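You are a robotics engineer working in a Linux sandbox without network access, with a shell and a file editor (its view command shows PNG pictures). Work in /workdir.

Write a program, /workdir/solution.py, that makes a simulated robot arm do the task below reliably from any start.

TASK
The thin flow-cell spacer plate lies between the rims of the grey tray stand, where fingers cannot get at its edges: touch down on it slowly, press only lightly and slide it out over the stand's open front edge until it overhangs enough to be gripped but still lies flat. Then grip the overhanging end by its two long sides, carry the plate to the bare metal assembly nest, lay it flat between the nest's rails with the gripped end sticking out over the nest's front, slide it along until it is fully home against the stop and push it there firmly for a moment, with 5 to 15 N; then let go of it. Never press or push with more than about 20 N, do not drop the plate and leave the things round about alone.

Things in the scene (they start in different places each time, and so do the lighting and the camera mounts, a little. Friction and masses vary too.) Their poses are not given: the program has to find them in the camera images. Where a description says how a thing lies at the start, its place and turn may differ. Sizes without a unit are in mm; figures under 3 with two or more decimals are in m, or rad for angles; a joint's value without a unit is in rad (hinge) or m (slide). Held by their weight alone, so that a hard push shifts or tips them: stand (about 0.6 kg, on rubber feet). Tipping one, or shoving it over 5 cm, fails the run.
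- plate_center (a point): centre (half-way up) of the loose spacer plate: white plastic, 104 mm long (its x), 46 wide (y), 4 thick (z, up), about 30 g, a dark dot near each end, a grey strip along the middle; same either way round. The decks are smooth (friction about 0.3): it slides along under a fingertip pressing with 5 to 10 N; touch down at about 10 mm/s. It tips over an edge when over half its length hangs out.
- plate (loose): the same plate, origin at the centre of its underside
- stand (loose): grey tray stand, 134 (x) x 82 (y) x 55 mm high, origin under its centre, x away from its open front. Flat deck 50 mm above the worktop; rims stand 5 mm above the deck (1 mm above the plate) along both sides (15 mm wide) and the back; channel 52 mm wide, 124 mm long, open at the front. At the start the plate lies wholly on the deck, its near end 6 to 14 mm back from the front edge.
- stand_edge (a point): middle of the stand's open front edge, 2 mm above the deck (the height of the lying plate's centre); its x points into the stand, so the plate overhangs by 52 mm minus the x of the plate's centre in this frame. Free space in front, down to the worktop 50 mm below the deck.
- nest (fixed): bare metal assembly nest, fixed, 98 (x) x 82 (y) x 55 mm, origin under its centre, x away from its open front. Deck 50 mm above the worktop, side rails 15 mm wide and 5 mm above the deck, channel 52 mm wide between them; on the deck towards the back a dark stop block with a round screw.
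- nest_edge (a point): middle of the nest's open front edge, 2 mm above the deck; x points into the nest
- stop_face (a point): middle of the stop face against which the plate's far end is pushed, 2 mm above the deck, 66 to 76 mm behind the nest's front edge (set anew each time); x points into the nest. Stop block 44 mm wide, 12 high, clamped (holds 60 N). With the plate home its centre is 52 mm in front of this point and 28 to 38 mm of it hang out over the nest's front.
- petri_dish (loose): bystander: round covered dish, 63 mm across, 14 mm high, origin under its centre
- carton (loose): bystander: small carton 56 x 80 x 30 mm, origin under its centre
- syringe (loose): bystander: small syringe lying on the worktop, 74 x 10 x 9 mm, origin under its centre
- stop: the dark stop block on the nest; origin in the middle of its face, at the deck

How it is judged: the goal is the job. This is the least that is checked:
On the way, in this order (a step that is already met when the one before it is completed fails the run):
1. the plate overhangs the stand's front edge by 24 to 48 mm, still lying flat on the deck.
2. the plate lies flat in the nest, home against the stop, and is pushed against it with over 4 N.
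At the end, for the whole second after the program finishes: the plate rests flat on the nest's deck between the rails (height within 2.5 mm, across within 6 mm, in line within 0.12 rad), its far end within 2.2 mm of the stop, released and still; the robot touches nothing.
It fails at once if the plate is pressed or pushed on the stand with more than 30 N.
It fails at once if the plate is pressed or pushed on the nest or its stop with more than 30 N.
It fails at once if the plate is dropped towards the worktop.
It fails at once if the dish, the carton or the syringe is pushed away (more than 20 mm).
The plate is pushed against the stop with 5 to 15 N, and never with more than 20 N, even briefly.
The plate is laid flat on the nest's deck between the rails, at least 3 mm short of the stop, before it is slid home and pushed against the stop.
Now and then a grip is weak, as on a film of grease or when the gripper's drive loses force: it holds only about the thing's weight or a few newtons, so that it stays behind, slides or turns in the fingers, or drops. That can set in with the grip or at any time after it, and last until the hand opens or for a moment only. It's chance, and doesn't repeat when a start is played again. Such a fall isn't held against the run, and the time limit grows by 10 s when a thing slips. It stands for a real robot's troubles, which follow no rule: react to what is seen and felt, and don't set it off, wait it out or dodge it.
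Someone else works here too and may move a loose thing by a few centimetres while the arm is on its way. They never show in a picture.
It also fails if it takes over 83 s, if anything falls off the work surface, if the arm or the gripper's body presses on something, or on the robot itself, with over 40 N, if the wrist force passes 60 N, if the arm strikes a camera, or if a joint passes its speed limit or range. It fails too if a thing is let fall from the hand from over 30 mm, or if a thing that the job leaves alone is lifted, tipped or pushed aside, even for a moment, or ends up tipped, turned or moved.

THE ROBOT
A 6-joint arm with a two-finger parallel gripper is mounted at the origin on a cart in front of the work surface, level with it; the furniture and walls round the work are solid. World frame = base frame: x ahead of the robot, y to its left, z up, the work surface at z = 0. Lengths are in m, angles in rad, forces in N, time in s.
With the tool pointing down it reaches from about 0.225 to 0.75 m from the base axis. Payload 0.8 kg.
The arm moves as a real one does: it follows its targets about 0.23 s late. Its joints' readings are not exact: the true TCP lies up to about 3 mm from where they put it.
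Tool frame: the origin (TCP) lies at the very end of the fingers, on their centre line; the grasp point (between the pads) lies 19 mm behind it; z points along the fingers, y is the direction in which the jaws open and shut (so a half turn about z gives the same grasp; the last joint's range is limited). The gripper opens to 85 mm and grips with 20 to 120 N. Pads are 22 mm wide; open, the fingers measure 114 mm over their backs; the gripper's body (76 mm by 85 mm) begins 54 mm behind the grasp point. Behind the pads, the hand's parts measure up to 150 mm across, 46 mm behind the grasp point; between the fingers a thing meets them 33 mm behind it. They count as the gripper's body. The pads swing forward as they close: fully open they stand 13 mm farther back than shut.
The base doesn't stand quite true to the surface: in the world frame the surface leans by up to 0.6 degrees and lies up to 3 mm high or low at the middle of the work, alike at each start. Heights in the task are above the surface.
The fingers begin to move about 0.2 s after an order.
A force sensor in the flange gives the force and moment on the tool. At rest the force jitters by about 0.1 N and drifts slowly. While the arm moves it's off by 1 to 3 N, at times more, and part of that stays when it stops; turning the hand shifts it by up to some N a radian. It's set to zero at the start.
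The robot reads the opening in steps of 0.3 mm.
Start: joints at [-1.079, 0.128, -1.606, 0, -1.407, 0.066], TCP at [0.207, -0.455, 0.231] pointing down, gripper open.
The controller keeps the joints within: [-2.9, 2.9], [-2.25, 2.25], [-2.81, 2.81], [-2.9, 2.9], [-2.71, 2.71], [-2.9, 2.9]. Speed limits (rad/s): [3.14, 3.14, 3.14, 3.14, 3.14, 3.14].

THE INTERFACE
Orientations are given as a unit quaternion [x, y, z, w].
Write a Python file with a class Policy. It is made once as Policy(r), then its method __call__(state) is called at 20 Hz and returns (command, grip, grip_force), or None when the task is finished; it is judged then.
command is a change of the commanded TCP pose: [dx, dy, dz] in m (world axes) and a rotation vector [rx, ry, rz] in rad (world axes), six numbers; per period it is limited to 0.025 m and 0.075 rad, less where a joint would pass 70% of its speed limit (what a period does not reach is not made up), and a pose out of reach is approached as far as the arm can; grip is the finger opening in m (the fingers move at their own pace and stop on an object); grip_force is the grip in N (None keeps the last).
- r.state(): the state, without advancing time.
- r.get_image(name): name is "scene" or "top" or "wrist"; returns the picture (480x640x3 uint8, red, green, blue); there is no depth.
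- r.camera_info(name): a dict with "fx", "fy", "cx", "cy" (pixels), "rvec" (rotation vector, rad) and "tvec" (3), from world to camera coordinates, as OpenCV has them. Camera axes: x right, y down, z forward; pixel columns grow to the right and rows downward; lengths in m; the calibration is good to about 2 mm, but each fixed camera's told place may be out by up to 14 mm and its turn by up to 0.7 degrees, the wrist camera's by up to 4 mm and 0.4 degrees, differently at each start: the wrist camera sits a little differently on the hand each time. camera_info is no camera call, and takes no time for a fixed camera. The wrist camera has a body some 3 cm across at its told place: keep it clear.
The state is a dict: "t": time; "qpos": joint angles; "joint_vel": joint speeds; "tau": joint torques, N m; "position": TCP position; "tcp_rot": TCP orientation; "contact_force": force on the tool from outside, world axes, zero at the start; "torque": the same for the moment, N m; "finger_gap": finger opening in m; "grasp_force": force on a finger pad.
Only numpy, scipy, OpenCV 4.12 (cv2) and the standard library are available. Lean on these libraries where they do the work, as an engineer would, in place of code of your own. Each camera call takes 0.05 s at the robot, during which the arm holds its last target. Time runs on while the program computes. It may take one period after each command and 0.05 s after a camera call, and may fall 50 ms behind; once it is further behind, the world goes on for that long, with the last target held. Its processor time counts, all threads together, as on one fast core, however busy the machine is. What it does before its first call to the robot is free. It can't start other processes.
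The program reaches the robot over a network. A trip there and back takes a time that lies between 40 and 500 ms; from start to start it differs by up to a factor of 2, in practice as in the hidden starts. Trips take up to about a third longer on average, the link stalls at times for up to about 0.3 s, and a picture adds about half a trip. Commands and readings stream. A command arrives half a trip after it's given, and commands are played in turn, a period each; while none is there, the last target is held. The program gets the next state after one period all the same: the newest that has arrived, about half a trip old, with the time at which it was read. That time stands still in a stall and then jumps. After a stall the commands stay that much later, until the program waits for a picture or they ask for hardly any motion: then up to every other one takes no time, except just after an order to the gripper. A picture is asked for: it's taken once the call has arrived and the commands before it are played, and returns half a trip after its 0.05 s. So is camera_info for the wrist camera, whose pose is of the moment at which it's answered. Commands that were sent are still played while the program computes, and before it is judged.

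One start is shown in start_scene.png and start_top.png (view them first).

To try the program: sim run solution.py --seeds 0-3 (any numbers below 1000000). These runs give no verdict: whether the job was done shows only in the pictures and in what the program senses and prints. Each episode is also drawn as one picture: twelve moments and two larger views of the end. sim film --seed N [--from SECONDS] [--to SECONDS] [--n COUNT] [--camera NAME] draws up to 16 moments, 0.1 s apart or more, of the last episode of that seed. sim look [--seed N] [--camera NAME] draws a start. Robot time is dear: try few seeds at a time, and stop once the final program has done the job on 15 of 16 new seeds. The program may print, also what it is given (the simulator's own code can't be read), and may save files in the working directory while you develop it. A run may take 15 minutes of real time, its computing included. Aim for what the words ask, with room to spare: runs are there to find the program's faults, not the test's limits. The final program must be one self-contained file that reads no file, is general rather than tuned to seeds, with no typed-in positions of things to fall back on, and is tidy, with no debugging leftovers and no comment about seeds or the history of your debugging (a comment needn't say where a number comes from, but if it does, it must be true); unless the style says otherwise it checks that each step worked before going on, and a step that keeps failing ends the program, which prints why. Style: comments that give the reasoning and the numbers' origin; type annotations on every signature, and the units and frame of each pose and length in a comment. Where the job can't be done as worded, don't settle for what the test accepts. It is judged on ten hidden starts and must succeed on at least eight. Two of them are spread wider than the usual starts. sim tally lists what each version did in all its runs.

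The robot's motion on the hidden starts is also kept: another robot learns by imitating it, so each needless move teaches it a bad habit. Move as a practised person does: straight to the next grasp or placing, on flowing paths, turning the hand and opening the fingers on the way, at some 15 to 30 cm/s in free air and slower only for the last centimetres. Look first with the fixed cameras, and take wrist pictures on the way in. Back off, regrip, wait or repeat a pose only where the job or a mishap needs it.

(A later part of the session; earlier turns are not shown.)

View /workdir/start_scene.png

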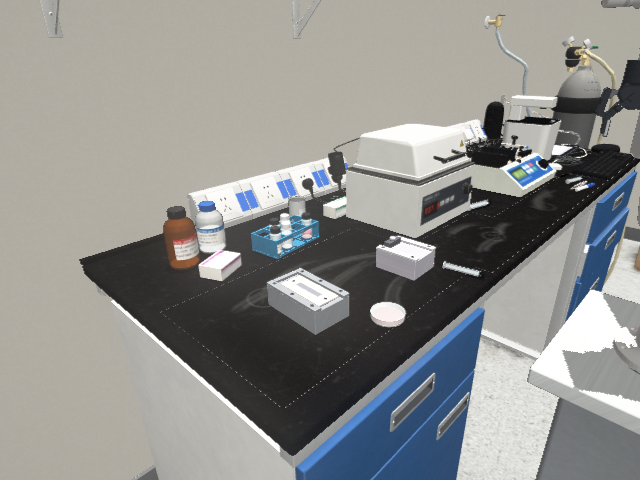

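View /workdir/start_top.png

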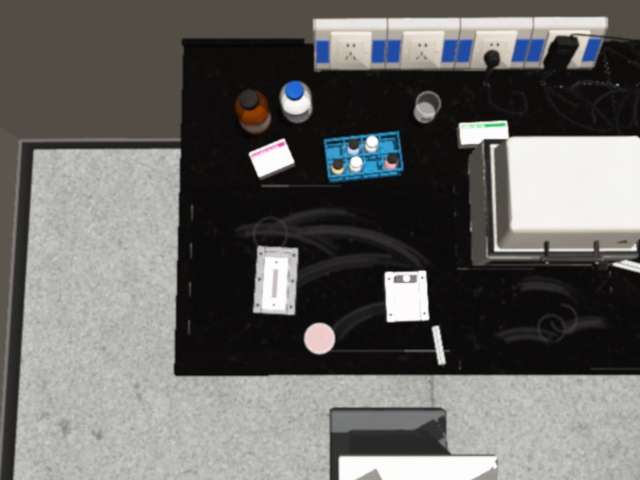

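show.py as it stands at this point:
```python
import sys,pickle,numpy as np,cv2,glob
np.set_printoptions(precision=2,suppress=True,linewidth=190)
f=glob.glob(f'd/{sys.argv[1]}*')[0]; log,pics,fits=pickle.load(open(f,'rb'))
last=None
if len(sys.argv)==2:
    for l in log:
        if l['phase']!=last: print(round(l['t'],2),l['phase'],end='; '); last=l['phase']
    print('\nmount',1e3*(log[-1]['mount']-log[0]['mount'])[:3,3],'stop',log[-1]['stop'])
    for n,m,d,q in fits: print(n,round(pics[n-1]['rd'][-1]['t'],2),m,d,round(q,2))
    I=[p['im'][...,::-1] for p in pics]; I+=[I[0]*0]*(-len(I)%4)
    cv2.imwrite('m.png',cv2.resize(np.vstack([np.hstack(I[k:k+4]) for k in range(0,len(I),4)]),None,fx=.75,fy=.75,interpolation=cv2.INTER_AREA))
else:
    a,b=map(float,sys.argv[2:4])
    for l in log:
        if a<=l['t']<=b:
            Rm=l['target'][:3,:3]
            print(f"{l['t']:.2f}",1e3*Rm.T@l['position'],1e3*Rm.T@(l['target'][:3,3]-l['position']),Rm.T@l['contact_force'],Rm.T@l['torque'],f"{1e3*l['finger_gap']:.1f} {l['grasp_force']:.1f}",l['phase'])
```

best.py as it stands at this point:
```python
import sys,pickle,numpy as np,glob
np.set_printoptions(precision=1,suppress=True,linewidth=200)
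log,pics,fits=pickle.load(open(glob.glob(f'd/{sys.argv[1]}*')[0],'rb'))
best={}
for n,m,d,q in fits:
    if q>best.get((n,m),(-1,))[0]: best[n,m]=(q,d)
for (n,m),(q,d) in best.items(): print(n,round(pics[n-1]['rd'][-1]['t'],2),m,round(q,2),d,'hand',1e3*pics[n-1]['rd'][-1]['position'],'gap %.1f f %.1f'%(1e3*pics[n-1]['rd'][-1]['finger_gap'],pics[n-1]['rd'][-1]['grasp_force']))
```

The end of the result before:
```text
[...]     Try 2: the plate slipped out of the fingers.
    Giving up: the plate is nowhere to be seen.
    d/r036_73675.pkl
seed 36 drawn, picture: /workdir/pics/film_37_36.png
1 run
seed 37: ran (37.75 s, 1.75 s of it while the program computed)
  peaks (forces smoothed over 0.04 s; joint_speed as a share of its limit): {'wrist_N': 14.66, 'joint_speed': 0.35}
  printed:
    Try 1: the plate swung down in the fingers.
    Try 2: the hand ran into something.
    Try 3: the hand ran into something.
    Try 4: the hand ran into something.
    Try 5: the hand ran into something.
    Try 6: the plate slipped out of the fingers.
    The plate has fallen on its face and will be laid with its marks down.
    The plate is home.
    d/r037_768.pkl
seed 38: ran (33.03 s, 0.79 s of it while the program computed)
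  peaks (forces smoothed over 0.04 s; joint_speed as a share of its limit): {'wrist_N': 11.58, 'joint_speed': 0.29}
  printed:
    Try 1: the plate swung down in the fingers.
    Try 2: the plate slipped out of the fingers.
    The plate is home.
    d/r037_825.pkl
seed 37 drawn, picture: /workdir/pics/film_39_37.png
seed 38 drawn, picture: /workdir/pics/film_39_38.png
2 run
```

```bash
cd /workdir; for r in r035 r036 r037_768 r037_825; do python3 show.py $r > o.txt; head -1 o.txt | cut -d';' -f12-; python3 best.py $r | tail -n +10; cp m.png m_$r.png; done; python3 -c "
import cv2,numpy as np
cv2.imwrite('m.png',np.vstack([cv2.imread(f'm_{k}.png')[360:1080] for k in ('r036','r037_768')]))"; python3 show.py r037_768 10.5 13.5
```

View /workdir/m.png

View /workdir/pics/film_37_36.png

```text
 9.51 carry/glide; 11.03 recover/halt; 11.41 recover/set_down/arrive; 13.58 recover/set_down/swing_down/arrive; 14.78 recover/set_down/swing_down/glide; 16.68 recover/set_down/swing_down/arrive; 16.82 recover/halt; 16.88 recover/fingers; 17.12 recover/search_for_plate/come_over/glide; 17.18 recover/search_for_plate/come_over/arrive; 18.07 recover/search_for_plate/arrive; 18.23 recover/come_over/arrive; 19.46 recover/inspect/arrive; 20.11 grip/arrive; 20.73 grip/fingers; 21.28 carry/arrive; 22.69 lay/arrive; 23.27 lay/glide; 23.43 lay/touch_down; 24.48 lay; 24.52 push_home; 26.73 let_go/fingers; 27.12 let_go/arrive; 27.68 ; 
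5 9.63 plate 0.9 [529.2  -8.1  70.9 -12.3   0.   -0.6] hand [488.6   1.2  68.2] gap 44.4 f 40.8
6 11.17 plate 0.91 [500.5 296.9  48.6   0.9  59.9  -0.3] hand [480.9 316.8  76.9] gap 46.0 f 1.1
7 11.83 plate 0.82 [500.5 318.2  49.6  -2.2  59.6  -2.5] hand [481.3 318.   77.7] gap 44.2 f 40.7
8 13.72 plate 0.82 [535.  322.2 140.7   1.2  62.1   2.7] hand [518.2 322.2 171. ] gap 44.2 f 40.7
8 13.72 nest 0.99 [563.  409.8   4.1   1.5  -0.    0. ] hand [518.2 322.2 171. ] gap 44.2 f 40.7
9 18.37 plate 0.8 [520.2 411.8  53.   18.4   2.5   4.4] hand [489.8 407.6 203.8] gap 66.0 f 0.0
9 18.37 nest 0.98 [563.1 410.3   4.3   1.5  -0.    0. ] hand [489.8 407.6 203.8] gap 66.0 f 0.0
10 20.23 plate 0.93 [519.7 411.7  54.6  18.1  -1.    5.8] hand [479.8 397.9  78.4] gap 66.0 f 0.0
11 21.82 plate 0.86 [518.9 411.2  72.2  18.7  -2.    5.6] hand [479.1 398.2  68.9] gap 44.2 f 40.7
12 21.94 plate 0.84 [519.6 411.9  81.2  18.7  -2.    5.8] hand [479.1 398.1  73.2] gap 44.2 f 40.7
13 22.82 plate 0.78 [526.5 409.9  75.1   2.2  -0.1  -0.2] hand [483.6 407.4  66.7] gap 44.2 f 40.7
13 22.82 nest 0.87 [562.5 409.1   2.8   0.7   0.   -0. ] hand [483.6 407.4  66.7] gap 44.2 f 40.7
14 27.81 nest 0.92 [562.7 410.2   3.4   1.5  -0.   -0. ] hand [491.1 407.4 103.1] gap 66.0 f 0.0
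14 27.81 plate 0.87 [533.5 408.4  54.5   0.6  -1.2  -2.3] hand [491.1 407.4 103.1] gap 66.0 f 0.0
 10.05 carry/glide; 11.57 recover/halt; 11.95 recover/set_down/arrive; 14.05 recover/set_down/swing_down/arrive; 15.18 recover/set_down/swing_down/glide; 16.83 recover/halt; 16.88 recover/fingers; 17.52 recover/inspect/arrive; 18.07 recover/search_for_plate/come_over/glide; 18.3 recover/search_for_plate/come_over/arrive; 19.11 recover/search_for_plate/arrive; 19.31 recover/search_for_plate/come_over/arrive; 21.56 recover/search_for_plate/arrive; 21.77 recover/search_for_plate/come_over/arrive; 24.23 recover/search_for_plate/arrive; 24.43 ; 
5 10.22 plate 0.92 [504.8 360.7  71.6  -1.7  -0.1   0. ] hand [462.6 362.4  68.6] gap 44.4 f 40.7
6 11.7 plate 0.91 [504.4  83.9  47.5  12.   55.7   0.2] hand [484.1  60.9  75.8] gap 46.0 f 1.3
7 12.51 plate 0.85 [508.3  70.1  47.3  23.2  52.5   7.4] hand [484.4  59.8  76.6] gap 43.9 f 40.1
8 14.18 plate 0.85 [530.1  71.2 139.2  23.8  54.5   8.1] hand [508.1  61.1 169.5] gap 43.9 f 40.2
8 14.18 nest 1.0 [564.9 -10.3   4.5  11.3  -0.   -0. ] hand [508.1  61.1 169.5] gap 43.9 f 40.2
9 18.21 plate 0.16 [522.2 -16.6  56.6  12.3   2.5   0.6] hand [479.  -26.4  76.9] gap 66.0 f 0.0
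10 19.43 plate 0.4 [595.8  -4.5   1.9 -77.1  20.5   3.3] hand [500.2 -22.2 202.6] gap 66.0 f 0.0
10 19.43 blank 0.52 [597.9  -2.6 -19.6 -78.7  -0.3   0.7] hand [500.2 -22.2 202.6] gap 66.0 f 0.0
11 22.11 plate 0.21 [345.2 463.4   2.4 -19.1  -4.    1.8] hand [469.1 358.  204.1] gap 66.0 f 0.0
11 22.11 blank 0.37 [342.5 464.4   5.8 -19.1 -31.    2.5] hand [469.1 358.  204.1] gap 66.0 f 0.0
12 24.56 plate 0.4 [595.7  -2.3   3.4 -80.5 -20.2   4.4] hand [497.2 -23.  204. ] gap 66.0 f 0.0
12 24.56 blank 0.53 [595.4  -5.    9.1 -75.5  23.6   6. ] hand [497.2 -23.  204. ] gap 66.0 f 0.0
 8.6 carry/glide; 9.38 recover/halt; 9.76 recover/set_down/arrive; 11.93 recover/set_down/swing_down/arrive; 13.32 recover/set_down/swing_down/glide; 14.67 recover/halt; 14.77 recover/set_down/swing_down/arrive; 15.68 recover/set_down/swing_down/glide; 16.68 recover/halt; 16.77 recover/set_down/swing_down/arrive; 17.72 recover/set_down/swing_down/glide; 18.62 recover/halt; 18.72 recover/set_down/swing_down/arrive; 19.63 recover/set_down/swing_down/glide; 20.53 recover/halt; 20.62 recover/set_down/swing_down/arrive; 21.49 recover/set_down/swing_down/glide; 22.34 recover/halt; 22.39 recover/fingers; 23.09 recover/inspect/arrive; 24.04 recover/search_for_plate/come_over/glide; 24.28 recover/search_for_plate/come_over/arrive; 25.12 recover/search_for_plate/arrive; 25.28 recover/come_over/arrive; 26.82 recover/inspect/arrive; 27.87 grip/arrive; 28.65 grip/fingers; 29.2 carry/arrive; 30.01 carry/glide; 30.39 carry/arrive; 31.18 lay/arrive; 31.85 lay/glide; 32.0 lay/touch_down; 33.19 lay; 33.25 push_home; 35.25 let_go/fingers; 35.65 let_go/arrive; 36.19 ; 
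5 8.72 plate 0.91 [459.7  13.3  65.7   6.3   0.1  -0.2] hand [418.5   9.   64.9] gap 44.4 f 40.7
6 9.53 plate 1.0 [468.9  94.   73.4 -10.9  16.1   1.9] hand [431.6 121.4  77.4] gap 46.0 f 1.1
7 10.25 plate 0.91 [451.1 116.5  48.9 -16.6  58.5  -3.2] hand [432.1 121.9  78.1] gap 46.0 f 3.9
8 12.07 plate 0.83 [ 459.2  123.8  134.3  172.1   89.  -177.7] hand [464.7 123.3 170.6] gap 46.0 f 0.9
8 12.07 nest 1.0 [523.1 195.4   4.1 -11.8  -0.   -0. ] hand [464.7 123.3 170.6] gap 46.0 f 0.9
9 14.91 plate 0.48 [503.  200.1 102.  -13.8  81.2  -0.8] hand [501.7 200.5 140.3] gap 43.9 f 42.6
10 15.12 plate 0.47 [501.2 200.4 101.7 -15.9  85.5  -2.4] hand [505.3 199.4 140.9] gap 43.9 f 42.2
10 15.12 nest 0.95 [522.4 195.4   3.7 -11.9  -0.    0. ] hand [505.3 199.4 140.9] gap 43.9 f 42.2
11 16.91 plate 0.48 [498.7 200.3 101.8 -12.9  79.6  -1.6] hand [496.2 200.9 139.5] gap 43.9 f 43.3
12 17.12 plate 0.48 [497.5 200.5 101.9 -14.2  83.2  -3.4] hand [499.3 200.3 140.3] gap 43.9 f 42.9
12 17.12 nest 0.97 [522.6 195.4   3.7 -11.9  -0.    0. ] hand [499.3 200.3 140.3] gap 43.9 f 42.9
13 18.85 plate 0.48 [501.  199.8 101.3 -12.8  77.5  -1.1] hand [496.8 200.8 138.6] gap 43.9 f 43.5
14 19.09 plate 0.47 [500.4 199.9 101.7 -13.2  80.7  -1.9] hand [500.2 200.  139.5] gap 43.9 f 43.1
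14 19.09 nest 0.96 [522.7 195.3   3.6 -11.9  -0.    0. ] hand [500.2 200.  139.5] gap 43.9 f 43.1
15 20.77 plate 0.51 [501.6 200.5 101.1  -8.8  72.2  -3.3] hand [492.8 201.9 135.7] gap 43.9 f 40.3
16 20.98 plate 0.5 [500.7 200.  101.4  -9.7  75.4  -6.1] hand [496.5 200.5 137.3] gap 43.9 f 40.6
16 20.98 nest 0.96 [522.3 195.7   3.3 -11.9  -0.    0. ] hand [496.5 200.5 137.3] gap 43.9 f 40.6
17 24.18 plate 0.39 [518.2 219.2  45.1 -11.6   0.8 -10.6] hand [452.3 209.1  77.9] gap 66.0 f 0.0
18 25.43 plate 0.61 [390.4 255.9   7.7  12.   -0.8   0.6] hand [473.8 204.4 203.8] gap 66.0 f 0.0
18 25.43 blank 1.0 [390.4 255.8   7.7  12.   -0.8   0.6] hand [473.8 204.4 203.8] gap 66.0 f 0.0
18 25.43 nest 1.0 [524.  195.6   4.5 -11.9  -0.    0. ] hand [473.8 204.4 203.8] gap 66.0 f 0.0
19 28.01 blank 1.0 [387.6 259.2   3.7  12.2  -0.7   0.1] hand [348.6 246.7  30.7] gap 66.0 f 0.0
20 30.14 blank 0.85 [387.8 259.2  68.7  12.6  -0.5  -0.7] hand [346.2 250.2  75.3] gap 43.4 f 40.6
21 30.53 blank 0.86 [395.2 253.8  83.3   8.5  -0.4  -0.6] hand [362.2 244.3  83.9] gap 43.4 f 40.6
22 31.32 blank 0.59 [480.3 205.   74.5 -11.1  -1.5   1.6] hand [439.8 213.2  74.3] gap 43.4 f 40.6
22 31.32 nest 0.92 [523.6 195.2   3.5 -12.4  -0.    0. ] hand [439.8 213.2  74.3] gap 43.4 f 40.6
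23 36.36 nest 0.99 [523.5 196.    3.3 -11.9  -0.    0. ] hand [449.4 211.8 111.7] gap 66.0 f 0.0
23 36.36 blank 0.81 [490.4 202.3  52.7 -12.    1.2  -0.5] hand [449.4 211.8 111.7] gap 66.0 f 0.0
 9.81 carry/glide; 10.68 recover/halt; 11.29 recover/set_down/arrive; 13.67 recover/set_down/swing_down/arrive; 14.89 recover/set_down/swing_down/glide; 16.59 recover/halt; 16.64 recover/fingers; 16.88 recover/inspect/arrive; 17.73 recover/search_for_plate/come_over/glide; 18.04 recover/search_for_plate/come_over/arrive; 18.9 recover/search_for_plate/arrive; 19.1 recover/come_over/arrive; 21.07 recover/inspect/arrive; 22.12 grip/arrive; 22.93 grip/fingers; 23.48 carry/arrive; 24.28 carry/glide; 25.1 carry/arrive; 26.23 lay/arrive; 26.85 lay/glide; 26.99 lay/touch_down; 28.15 lay; 28.2 push_home; 30.5 let_go/fingers; 30.9 let_go/arrive; 31.45 ; 
5 9.97 plate 0.83 [478.1 175.9  70.2   5.    0.3  -0. ] hand [436.2 172.8  68.7] gap 44.4 f 40.9
6 11.05 plate 0.91 [484.   69.3  47.5   0.7  56.1   0. ] hand [467.7  45.6  75.9] gap 46.0 f 1.6
7 11.82 plate 0.89 [488.3  46.8  48.6   7.2  56.9   3.9] hand [468.1  44.5  76.5] gap 46.0 f 7.9
8 13.83 plate 0.89 [544.5  47.2 141.6   7.7  58.5   4.5] hand [526.   44.3 170.4] gap 46.0 f 7.9
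8 13.83 nest 1.0 [569.1 -38.    4.6   0.3  -0.   -0. ] hand [526.   44.3 170.4] gap 46.0 f 7.9
9 17.95 plate 0.16 [546.1 -57.9  60.1   0.3   0.8  -1.7] hand [478.3 -37.8  76.8] gap 66.0 f 0.0
10 19.28 plate 1.0 [461.6 -60.1   6.5 -61.5  -0.6  -1.1] hand [500.5 -37.6 203.5] gap 66.0 f 0.0
10 19.28 nest 0.99 [568.3 -37.9   5.2   0.3  -0.    0. ] hand [500.5 -37.6 203.5] gap 66.0 f 0.0
11 22.28 plate 1.0 [460.2 -60.7   4.4 -61.5  -0.3   0.1] hand [441.4 -22.6  29.7] gap 66.0 f 0.0
12 24.45 plate 0.91 [460.5 -60.9  69.  -61.4   0.    0. ] hand [440.4 -23.4  76. ] gap 43.4 f 40.6
13 25.28 plate 0.82 [518.8 -63.9  85.2 -38.    0.2  -0. ] hand [486.9 -38.1  85.2] gap 43.4 f 40.6
14 26.4 plate 0.88 [531.8 -39.1  75.7  -0.4   0.5   0.1] hand [489.2 -38.6  75.9] gap 43.4 f 40.7
14 26.4 nest 0.87 [568.1 -37.1   4.2   1.   -0.    0. ] hand [489.2 -38.6  75.9] gap 43.4 f 40.7
15 31.61 nest 0.94 [568.2 -38.1   2.5   0.3  -0.    0. ] hand [498.  -38.4 113.2] gap 66.0 f 0.0
15 31.61 plate 0.85 [539.6 -38.2  52.7   0.7   0.   -0. ] hand [498.  -38.4 113.2] gap 66.0 f 0.0
10.53 [395.31 212.13  78.09] [-0.2   0.05 25.98] [ 1.66 -1.58 -0.81] [ 0.01 -0.03  0.04] 46.0 3.9 recover/set_down/arrive
10.58 [394.65 211.7   79.59] [ 0.46  0.49 30.48] [ 1.37 -2.41 -1.64] [-0.02 -0.01  0.04] 46.0 3.7 recover/set_down/arrive
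10.63 [394.22 211.39  82.47] [ 0.89  0.8  33.6 ] [ 1.05 -1.34 -1.89] [-0.    0.    0.03] 46.0 3.1 recover/set_down/arrive
10.68 [394.37 211.43  86.68] [ 0.75  0.75 35.38] [ 1.34 -2.05 -1.67] [-0.   -0.    0.04] 46.0 1.9 recover/set_down/arrive
10.73 [394.79 211.66  91.76] [ 0.33  0.52 36.31] [ 0.3  -2.34 -1.44] [ 0.01 -0.02  0.04] 46.0 1.0 recover/set_down/arrive
10.78 [395.12 211.87  97.27] [ 0.01  0.32 36.8 ] [ 1.22 -2.71 -2.33] [ 0.01 -0.01  0.03] 46.0 0.9 recover/set_down/arrive
10.83 [395.35 211.98 102.94] [-0.22  0.21 37.12] [ 0.45 -2.54 -1.04] [ 0.   -0.01  0.03] 46.0 0.9 recover/set_down/arrive
10.88 [395.48 212.03 108.69] [-0.34  0.15 37.38] [ 1.06 -2.14 -1.06] [0.01 0.   0.02] 46.0 0.9 recover/set_down/arrive
10.93 [395.56 212.08 114.49] [-0.41  0.11 37.58] [ 1.3  -1.72 -1.62] [ 0.01 -0.    0.03] 46.0 0.9 recover/set_down/arrive
10.98 [395.61 212.07 120.32] [-0.46  0.12 37.74] [ 0.78 -1.51 -1.97] [-0.   -0.01  0.03] 46.0 0.9 recover/set_down/arrive
11.03 [395.59 212.06 126.17] [-0.43  0.13 37.31] [ 0.84 -1.93 -0.86] [-0.02 -0.01  0.02] 46.0 0.9 recover/set_down/arrive
11.08 [395.63 212.06 132.09] [-0.47  0.13 35.36] [ 1.37 -1.77 -1.06] [-0.02 -0.02  0.02] 46.0 0.9 recover/set_down/arrive
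11.13 [395.61 212.02 137.98] [-0.45  0.17 31.81] [ 1.33 -2.   -0.52] [0.01 0.01 0.02] 46.0 0.9 recover/set_down/arrive
11.18 [395.63 212.03 143.93] [-0.47  0.16 25.87] [ 0.25 -1.43 -0.4 ] [-0.01 -0.01  0.02] 46.0 0.9 recover/set_down/arrive
11.23 [395.64 212.04 149.73] [-0.48  0.14 20.07] [ 1.48 -1.4  -1.22] [-0.    0.    0.02] 46.0 0.9 recover/set_down/arrive
11.28 [397.2  209.03 155.53] [ 2.31  0.95 14.63] [ 0.96 -0.94 -0.44] [-0.   -0.    0.04] 46.0 0.9 recover/set_down/arrive
11.33 [397.25 209.06 160.18] [8.02 2.58 9.98] [ 1.32 -1.65 -0.55] [-0.01 -0.01  0.02] 46.0 0.9 recover/set_down/arrive
11.38 [397.3  209.1  163.72] [13.74  4.21  6.44] [ 0.95 -2.07 -0.37] [-0.02 -0.02  0.04] 46.0 0.9 recover/set_down/arrive
11.43 [397.33 209.12 166.11] [19.47  5.85  4.05] [ 0.45 -2.97  0.33] [-0.02 -0.01  0.03] 46.0 0.9 recover/set_down/arrive
11.48 [397.82 209.25 167.77] [24.51  7.31  2.39] [-0.14 -3.24 -0.27] [-0.01  0.03  0.03] 46.0 0.9 recover/set_down/arrive
11.53 [399.51 209.75 169.16] [26.99  8.02  1.  ] [ 0.3  -2.62 -0.36] [-0.02  0.04  0.02] 46.0 0.9 recover/set_down/arrive
11.58 [402.51 210.6  170.05] [26.7   7.94  0.11] [-0.58 -2.36  0.29] [-0.01  0.02  0.03] 46.0 0.9 recover/set_down/arrive
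11.62 [405.75 211.56 170.48] [23.8   7.09 -0.32] [-0.51 -2.8  -0.87] [-0.02  0.01  0.  ] 46.0 0.9 recover/set_down/arrive
11.68 [410.93 213.05 170.71] [18.62  5.59 -0.55] [ 0.39 -2.51 -0.75] [-0.01 -0.01  0.03] 46.0 0.9 recover/set_down/arrive
11.72 [414.73 214.15 170.71] [14.81  4.5  -0.55] [ 0.05 -1.16 -0.3 ] [-0.01 -0.01  0.01] 46.0 0.9 recover/set_down/arrive
11.78 [419.59 215.49 170.6 ] [ 9.96  3.16 -0.44] [ 0.88 -1.57 -0.21] [ 0.01 -0.02  0.02] 46.0 0.9 recover/set_down/arrive
11.82 [422.39 216.21 170.48] [ 7.15  2.44 -0.32] [ 1.71 -2.02  0.3 ] [-0.01 -0.03  0.04] 46.0 0.9 recover/set_down/arrive
11.88 [425.14 216.93 170.35] [ 4.41  1.72 -0.19] [ 1.19 -1.58 -0.27] [-0.01 -0.02  0.02] 46.0 0.9 recover/set_down/arrive
11.93 [423.96 222.61 170.16] [ 4.58  3.85 -0.43] [ 0.74 -1.4  -0.36] [-0.01 -0.04  0.02] 46.0 0.9 recover/set_down/swing_down/arrive
12.22 [424.04 228.57 170.52] [ 5.18  7.88 -1.46] [ 0.66 -1.55 -0.74] [ 0.   -0.    0.03] 46.0 0.9 recover/set_down/swing_down/arrive
12.27 [423.7  229.48 170.5 ] [ 8.33 12.85 -1.98] [ 0.33 -2.   -0.91] [-0.01  0.    0.02] 46.0 0.9 recover/set_down/swing_down/arrive
12.32 [423.84 229.6  170.47] [11.46 17.73 -2.45] [-0.03 -2.49 -0.63] [-0.03  0.01  0.01] 46.0 0.9 recover/set_down/swing_down/arrive
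12.37 [424.46 230.03 170.47] [14.12 22.29 -2.95] [-0.11 -2.14 -0.99] [-0.04  0.    0.02] 46.0 0.9 recover/set_down/swing_down/arrive
12.42 [425.64 231.42 170.36] [16.23 25.9  -3.34] [-0.16 -2.59  0.12] [-0.05  0.    0.02] 46.0 0.9 recover/set_down/swing_down/arrive
12.46 [427.12 233.47 170.22] [18.03 28.85 -3.71] [ 0.71 -2.57 -0.45] [-0.03  0.01  0.04] 46.0 0.9 recover/set_down/swing_down/arrive
12.52 [429.79 237.4  169.9 ] [18.64 29.91 -3.89] [ 0.14 -2.12 -0.37] [-0.03 -0.01  0.01] 46.0 0.9 recover/set_down/swing_down/arrive
12.56 [431.95 240.73 169.54] [19.76 31.59 -4.04] [ 1.18 -2.46 -0.26] [-0.03 -0.    0.04] 46.0 0.9 recover/set_down/swing_down/arrive
12.62 [435.2  245.83 168.94] [19.79 31.48 -3.94] [ 0.59 -2.53  0.07] [-0.03 -0.    0.03] 46.0 0.9 recover/set_down/swing_down/arrive
12.67 [438.09 250.47 168.38] [20.18 31.84 -3.88] [-0.25 -3.23 -1.66] [-0.   -0.01  0.02] 46.0 0.9 recover/set_down/swing_down/arrive
12.72 [441.07 255.18 167.86] [20.48 32.13 -3.86] [ 0.58 -2.12 -0.87] [-0.02 -0.    0.  ] 46.0 0.9 recover/set_down/swing_down/arrive
12.76 [443.56 259.08 167.44] [21.27 33.23 -3.95] [ 0.69 -2.54 -1.06] [-0.02 -0.01  0.03] 46.0 0.9 recover/set_down/swing_down/arrive
12.82 [447.1  264.53 166.87] [21.01 32.78 -3.88] [-0.05 -2.21 -0.97] [-0.02 -0.01  0.02] 46.0 0.9 recover/set_down/swing_down/arrive
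12.87 [450.23 269.32 166.44] [21.16 32.98 -3.95] [ 0.16 -1.81 -0.23] [-0.03 -0.01  0.01] 46.0 0.9 recover/set_down/swing_down/arrive
12.92 [453.4  274.19 165.94] [21.18 32.97 -3.95] [ 0.12 -2.63 -0.93] [-0.03 -0.01  0.01] 46.0 0.9 recover/set_down/swing_down/arrive
12.97 [456.61 279.1  165.46] [20.38 31.73 -3.84] [-0.31 -1.69 -0.74] [-0.03 -0.    0.02] 46.0 0.9 recover/set_down/swing_down/arrive
13.02 [459.84 284.06 164.95] [18.73 29.18 -3.56] [ 0.34 -2.13 -0.66] [-0.01 -0.    0.03] 46.0 0.9 recover/set_down/swing_down/arrive
13.07 [463.08 289.   164.43] [15.75 24.63 -3.08] [ 0.54 -3.77 -0.95] [-0.01 -0.    0.03] 46.0 0.9 recover/set_down/swing_down/arrive
13.12 [466.31 293.94 163.93] [12.52 19.69 -2.59] [ 1.06 -1.69 -1.24] [-0.01 -0.01  0.03] 46.0 0.9 recover/set_down/swing_down/arrive
13.17 [469.4  298.67 163.4 ] [ 9.42 14.95 -2.06] [ 1.43 -1.96 -0.43] [-0.01 -0.03  0.03] 46.0 0.9 recover/set_down/swing_down/arrive
13.22 [472.15 302.88 162.9 ] [ 6.68 10.75 -1.56] [ 0.82 -2.26 -0.77] [ 0.01 -0.02  0.  ] 43.9 40.4 recover/set_down/swing_down/arrive
13.27 [474.3  306.21 162.43] [ 4.52  7.41 -1.08] [ 1.72 -1.48 -0.6 ] [ 0.01 -0.03  0.02] 43.9 40.7 recover/set_down/swing_down/arrive
13.32 [475.82 308.58 162.1 ] [ 3.01  5.04 -3.26] [ 0.61 -2.54 -1.31] [ 0.   -0.02  0.  ] 43.9 40.7 recover/set_down/swing_down/glide
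13.37 [476.8  310.13 161.9 ] [ 2.02  3.5  -5.55] [ 2.06 -2.59 -0.39] [-0.01 -0.01  0.03] 43.9 40.7 recover/set_down/swing_down/glide
13.42 [477.47 311.17 161.91] [ 1.35  2.45 -8.06] [ 1.35 -2.13 -0.45] [-0.   -0.02  0.02] 43.9 40.7 recover/set_down/swing_down/glide
13.47 [477.94 311.85 161.93] [  0.88   1.77 -10.58] [ 1.09 -1.96  0.19] [-0.01 -0.    0.04] 43.9 40.7 recover/set_down/swing_down/glide
```

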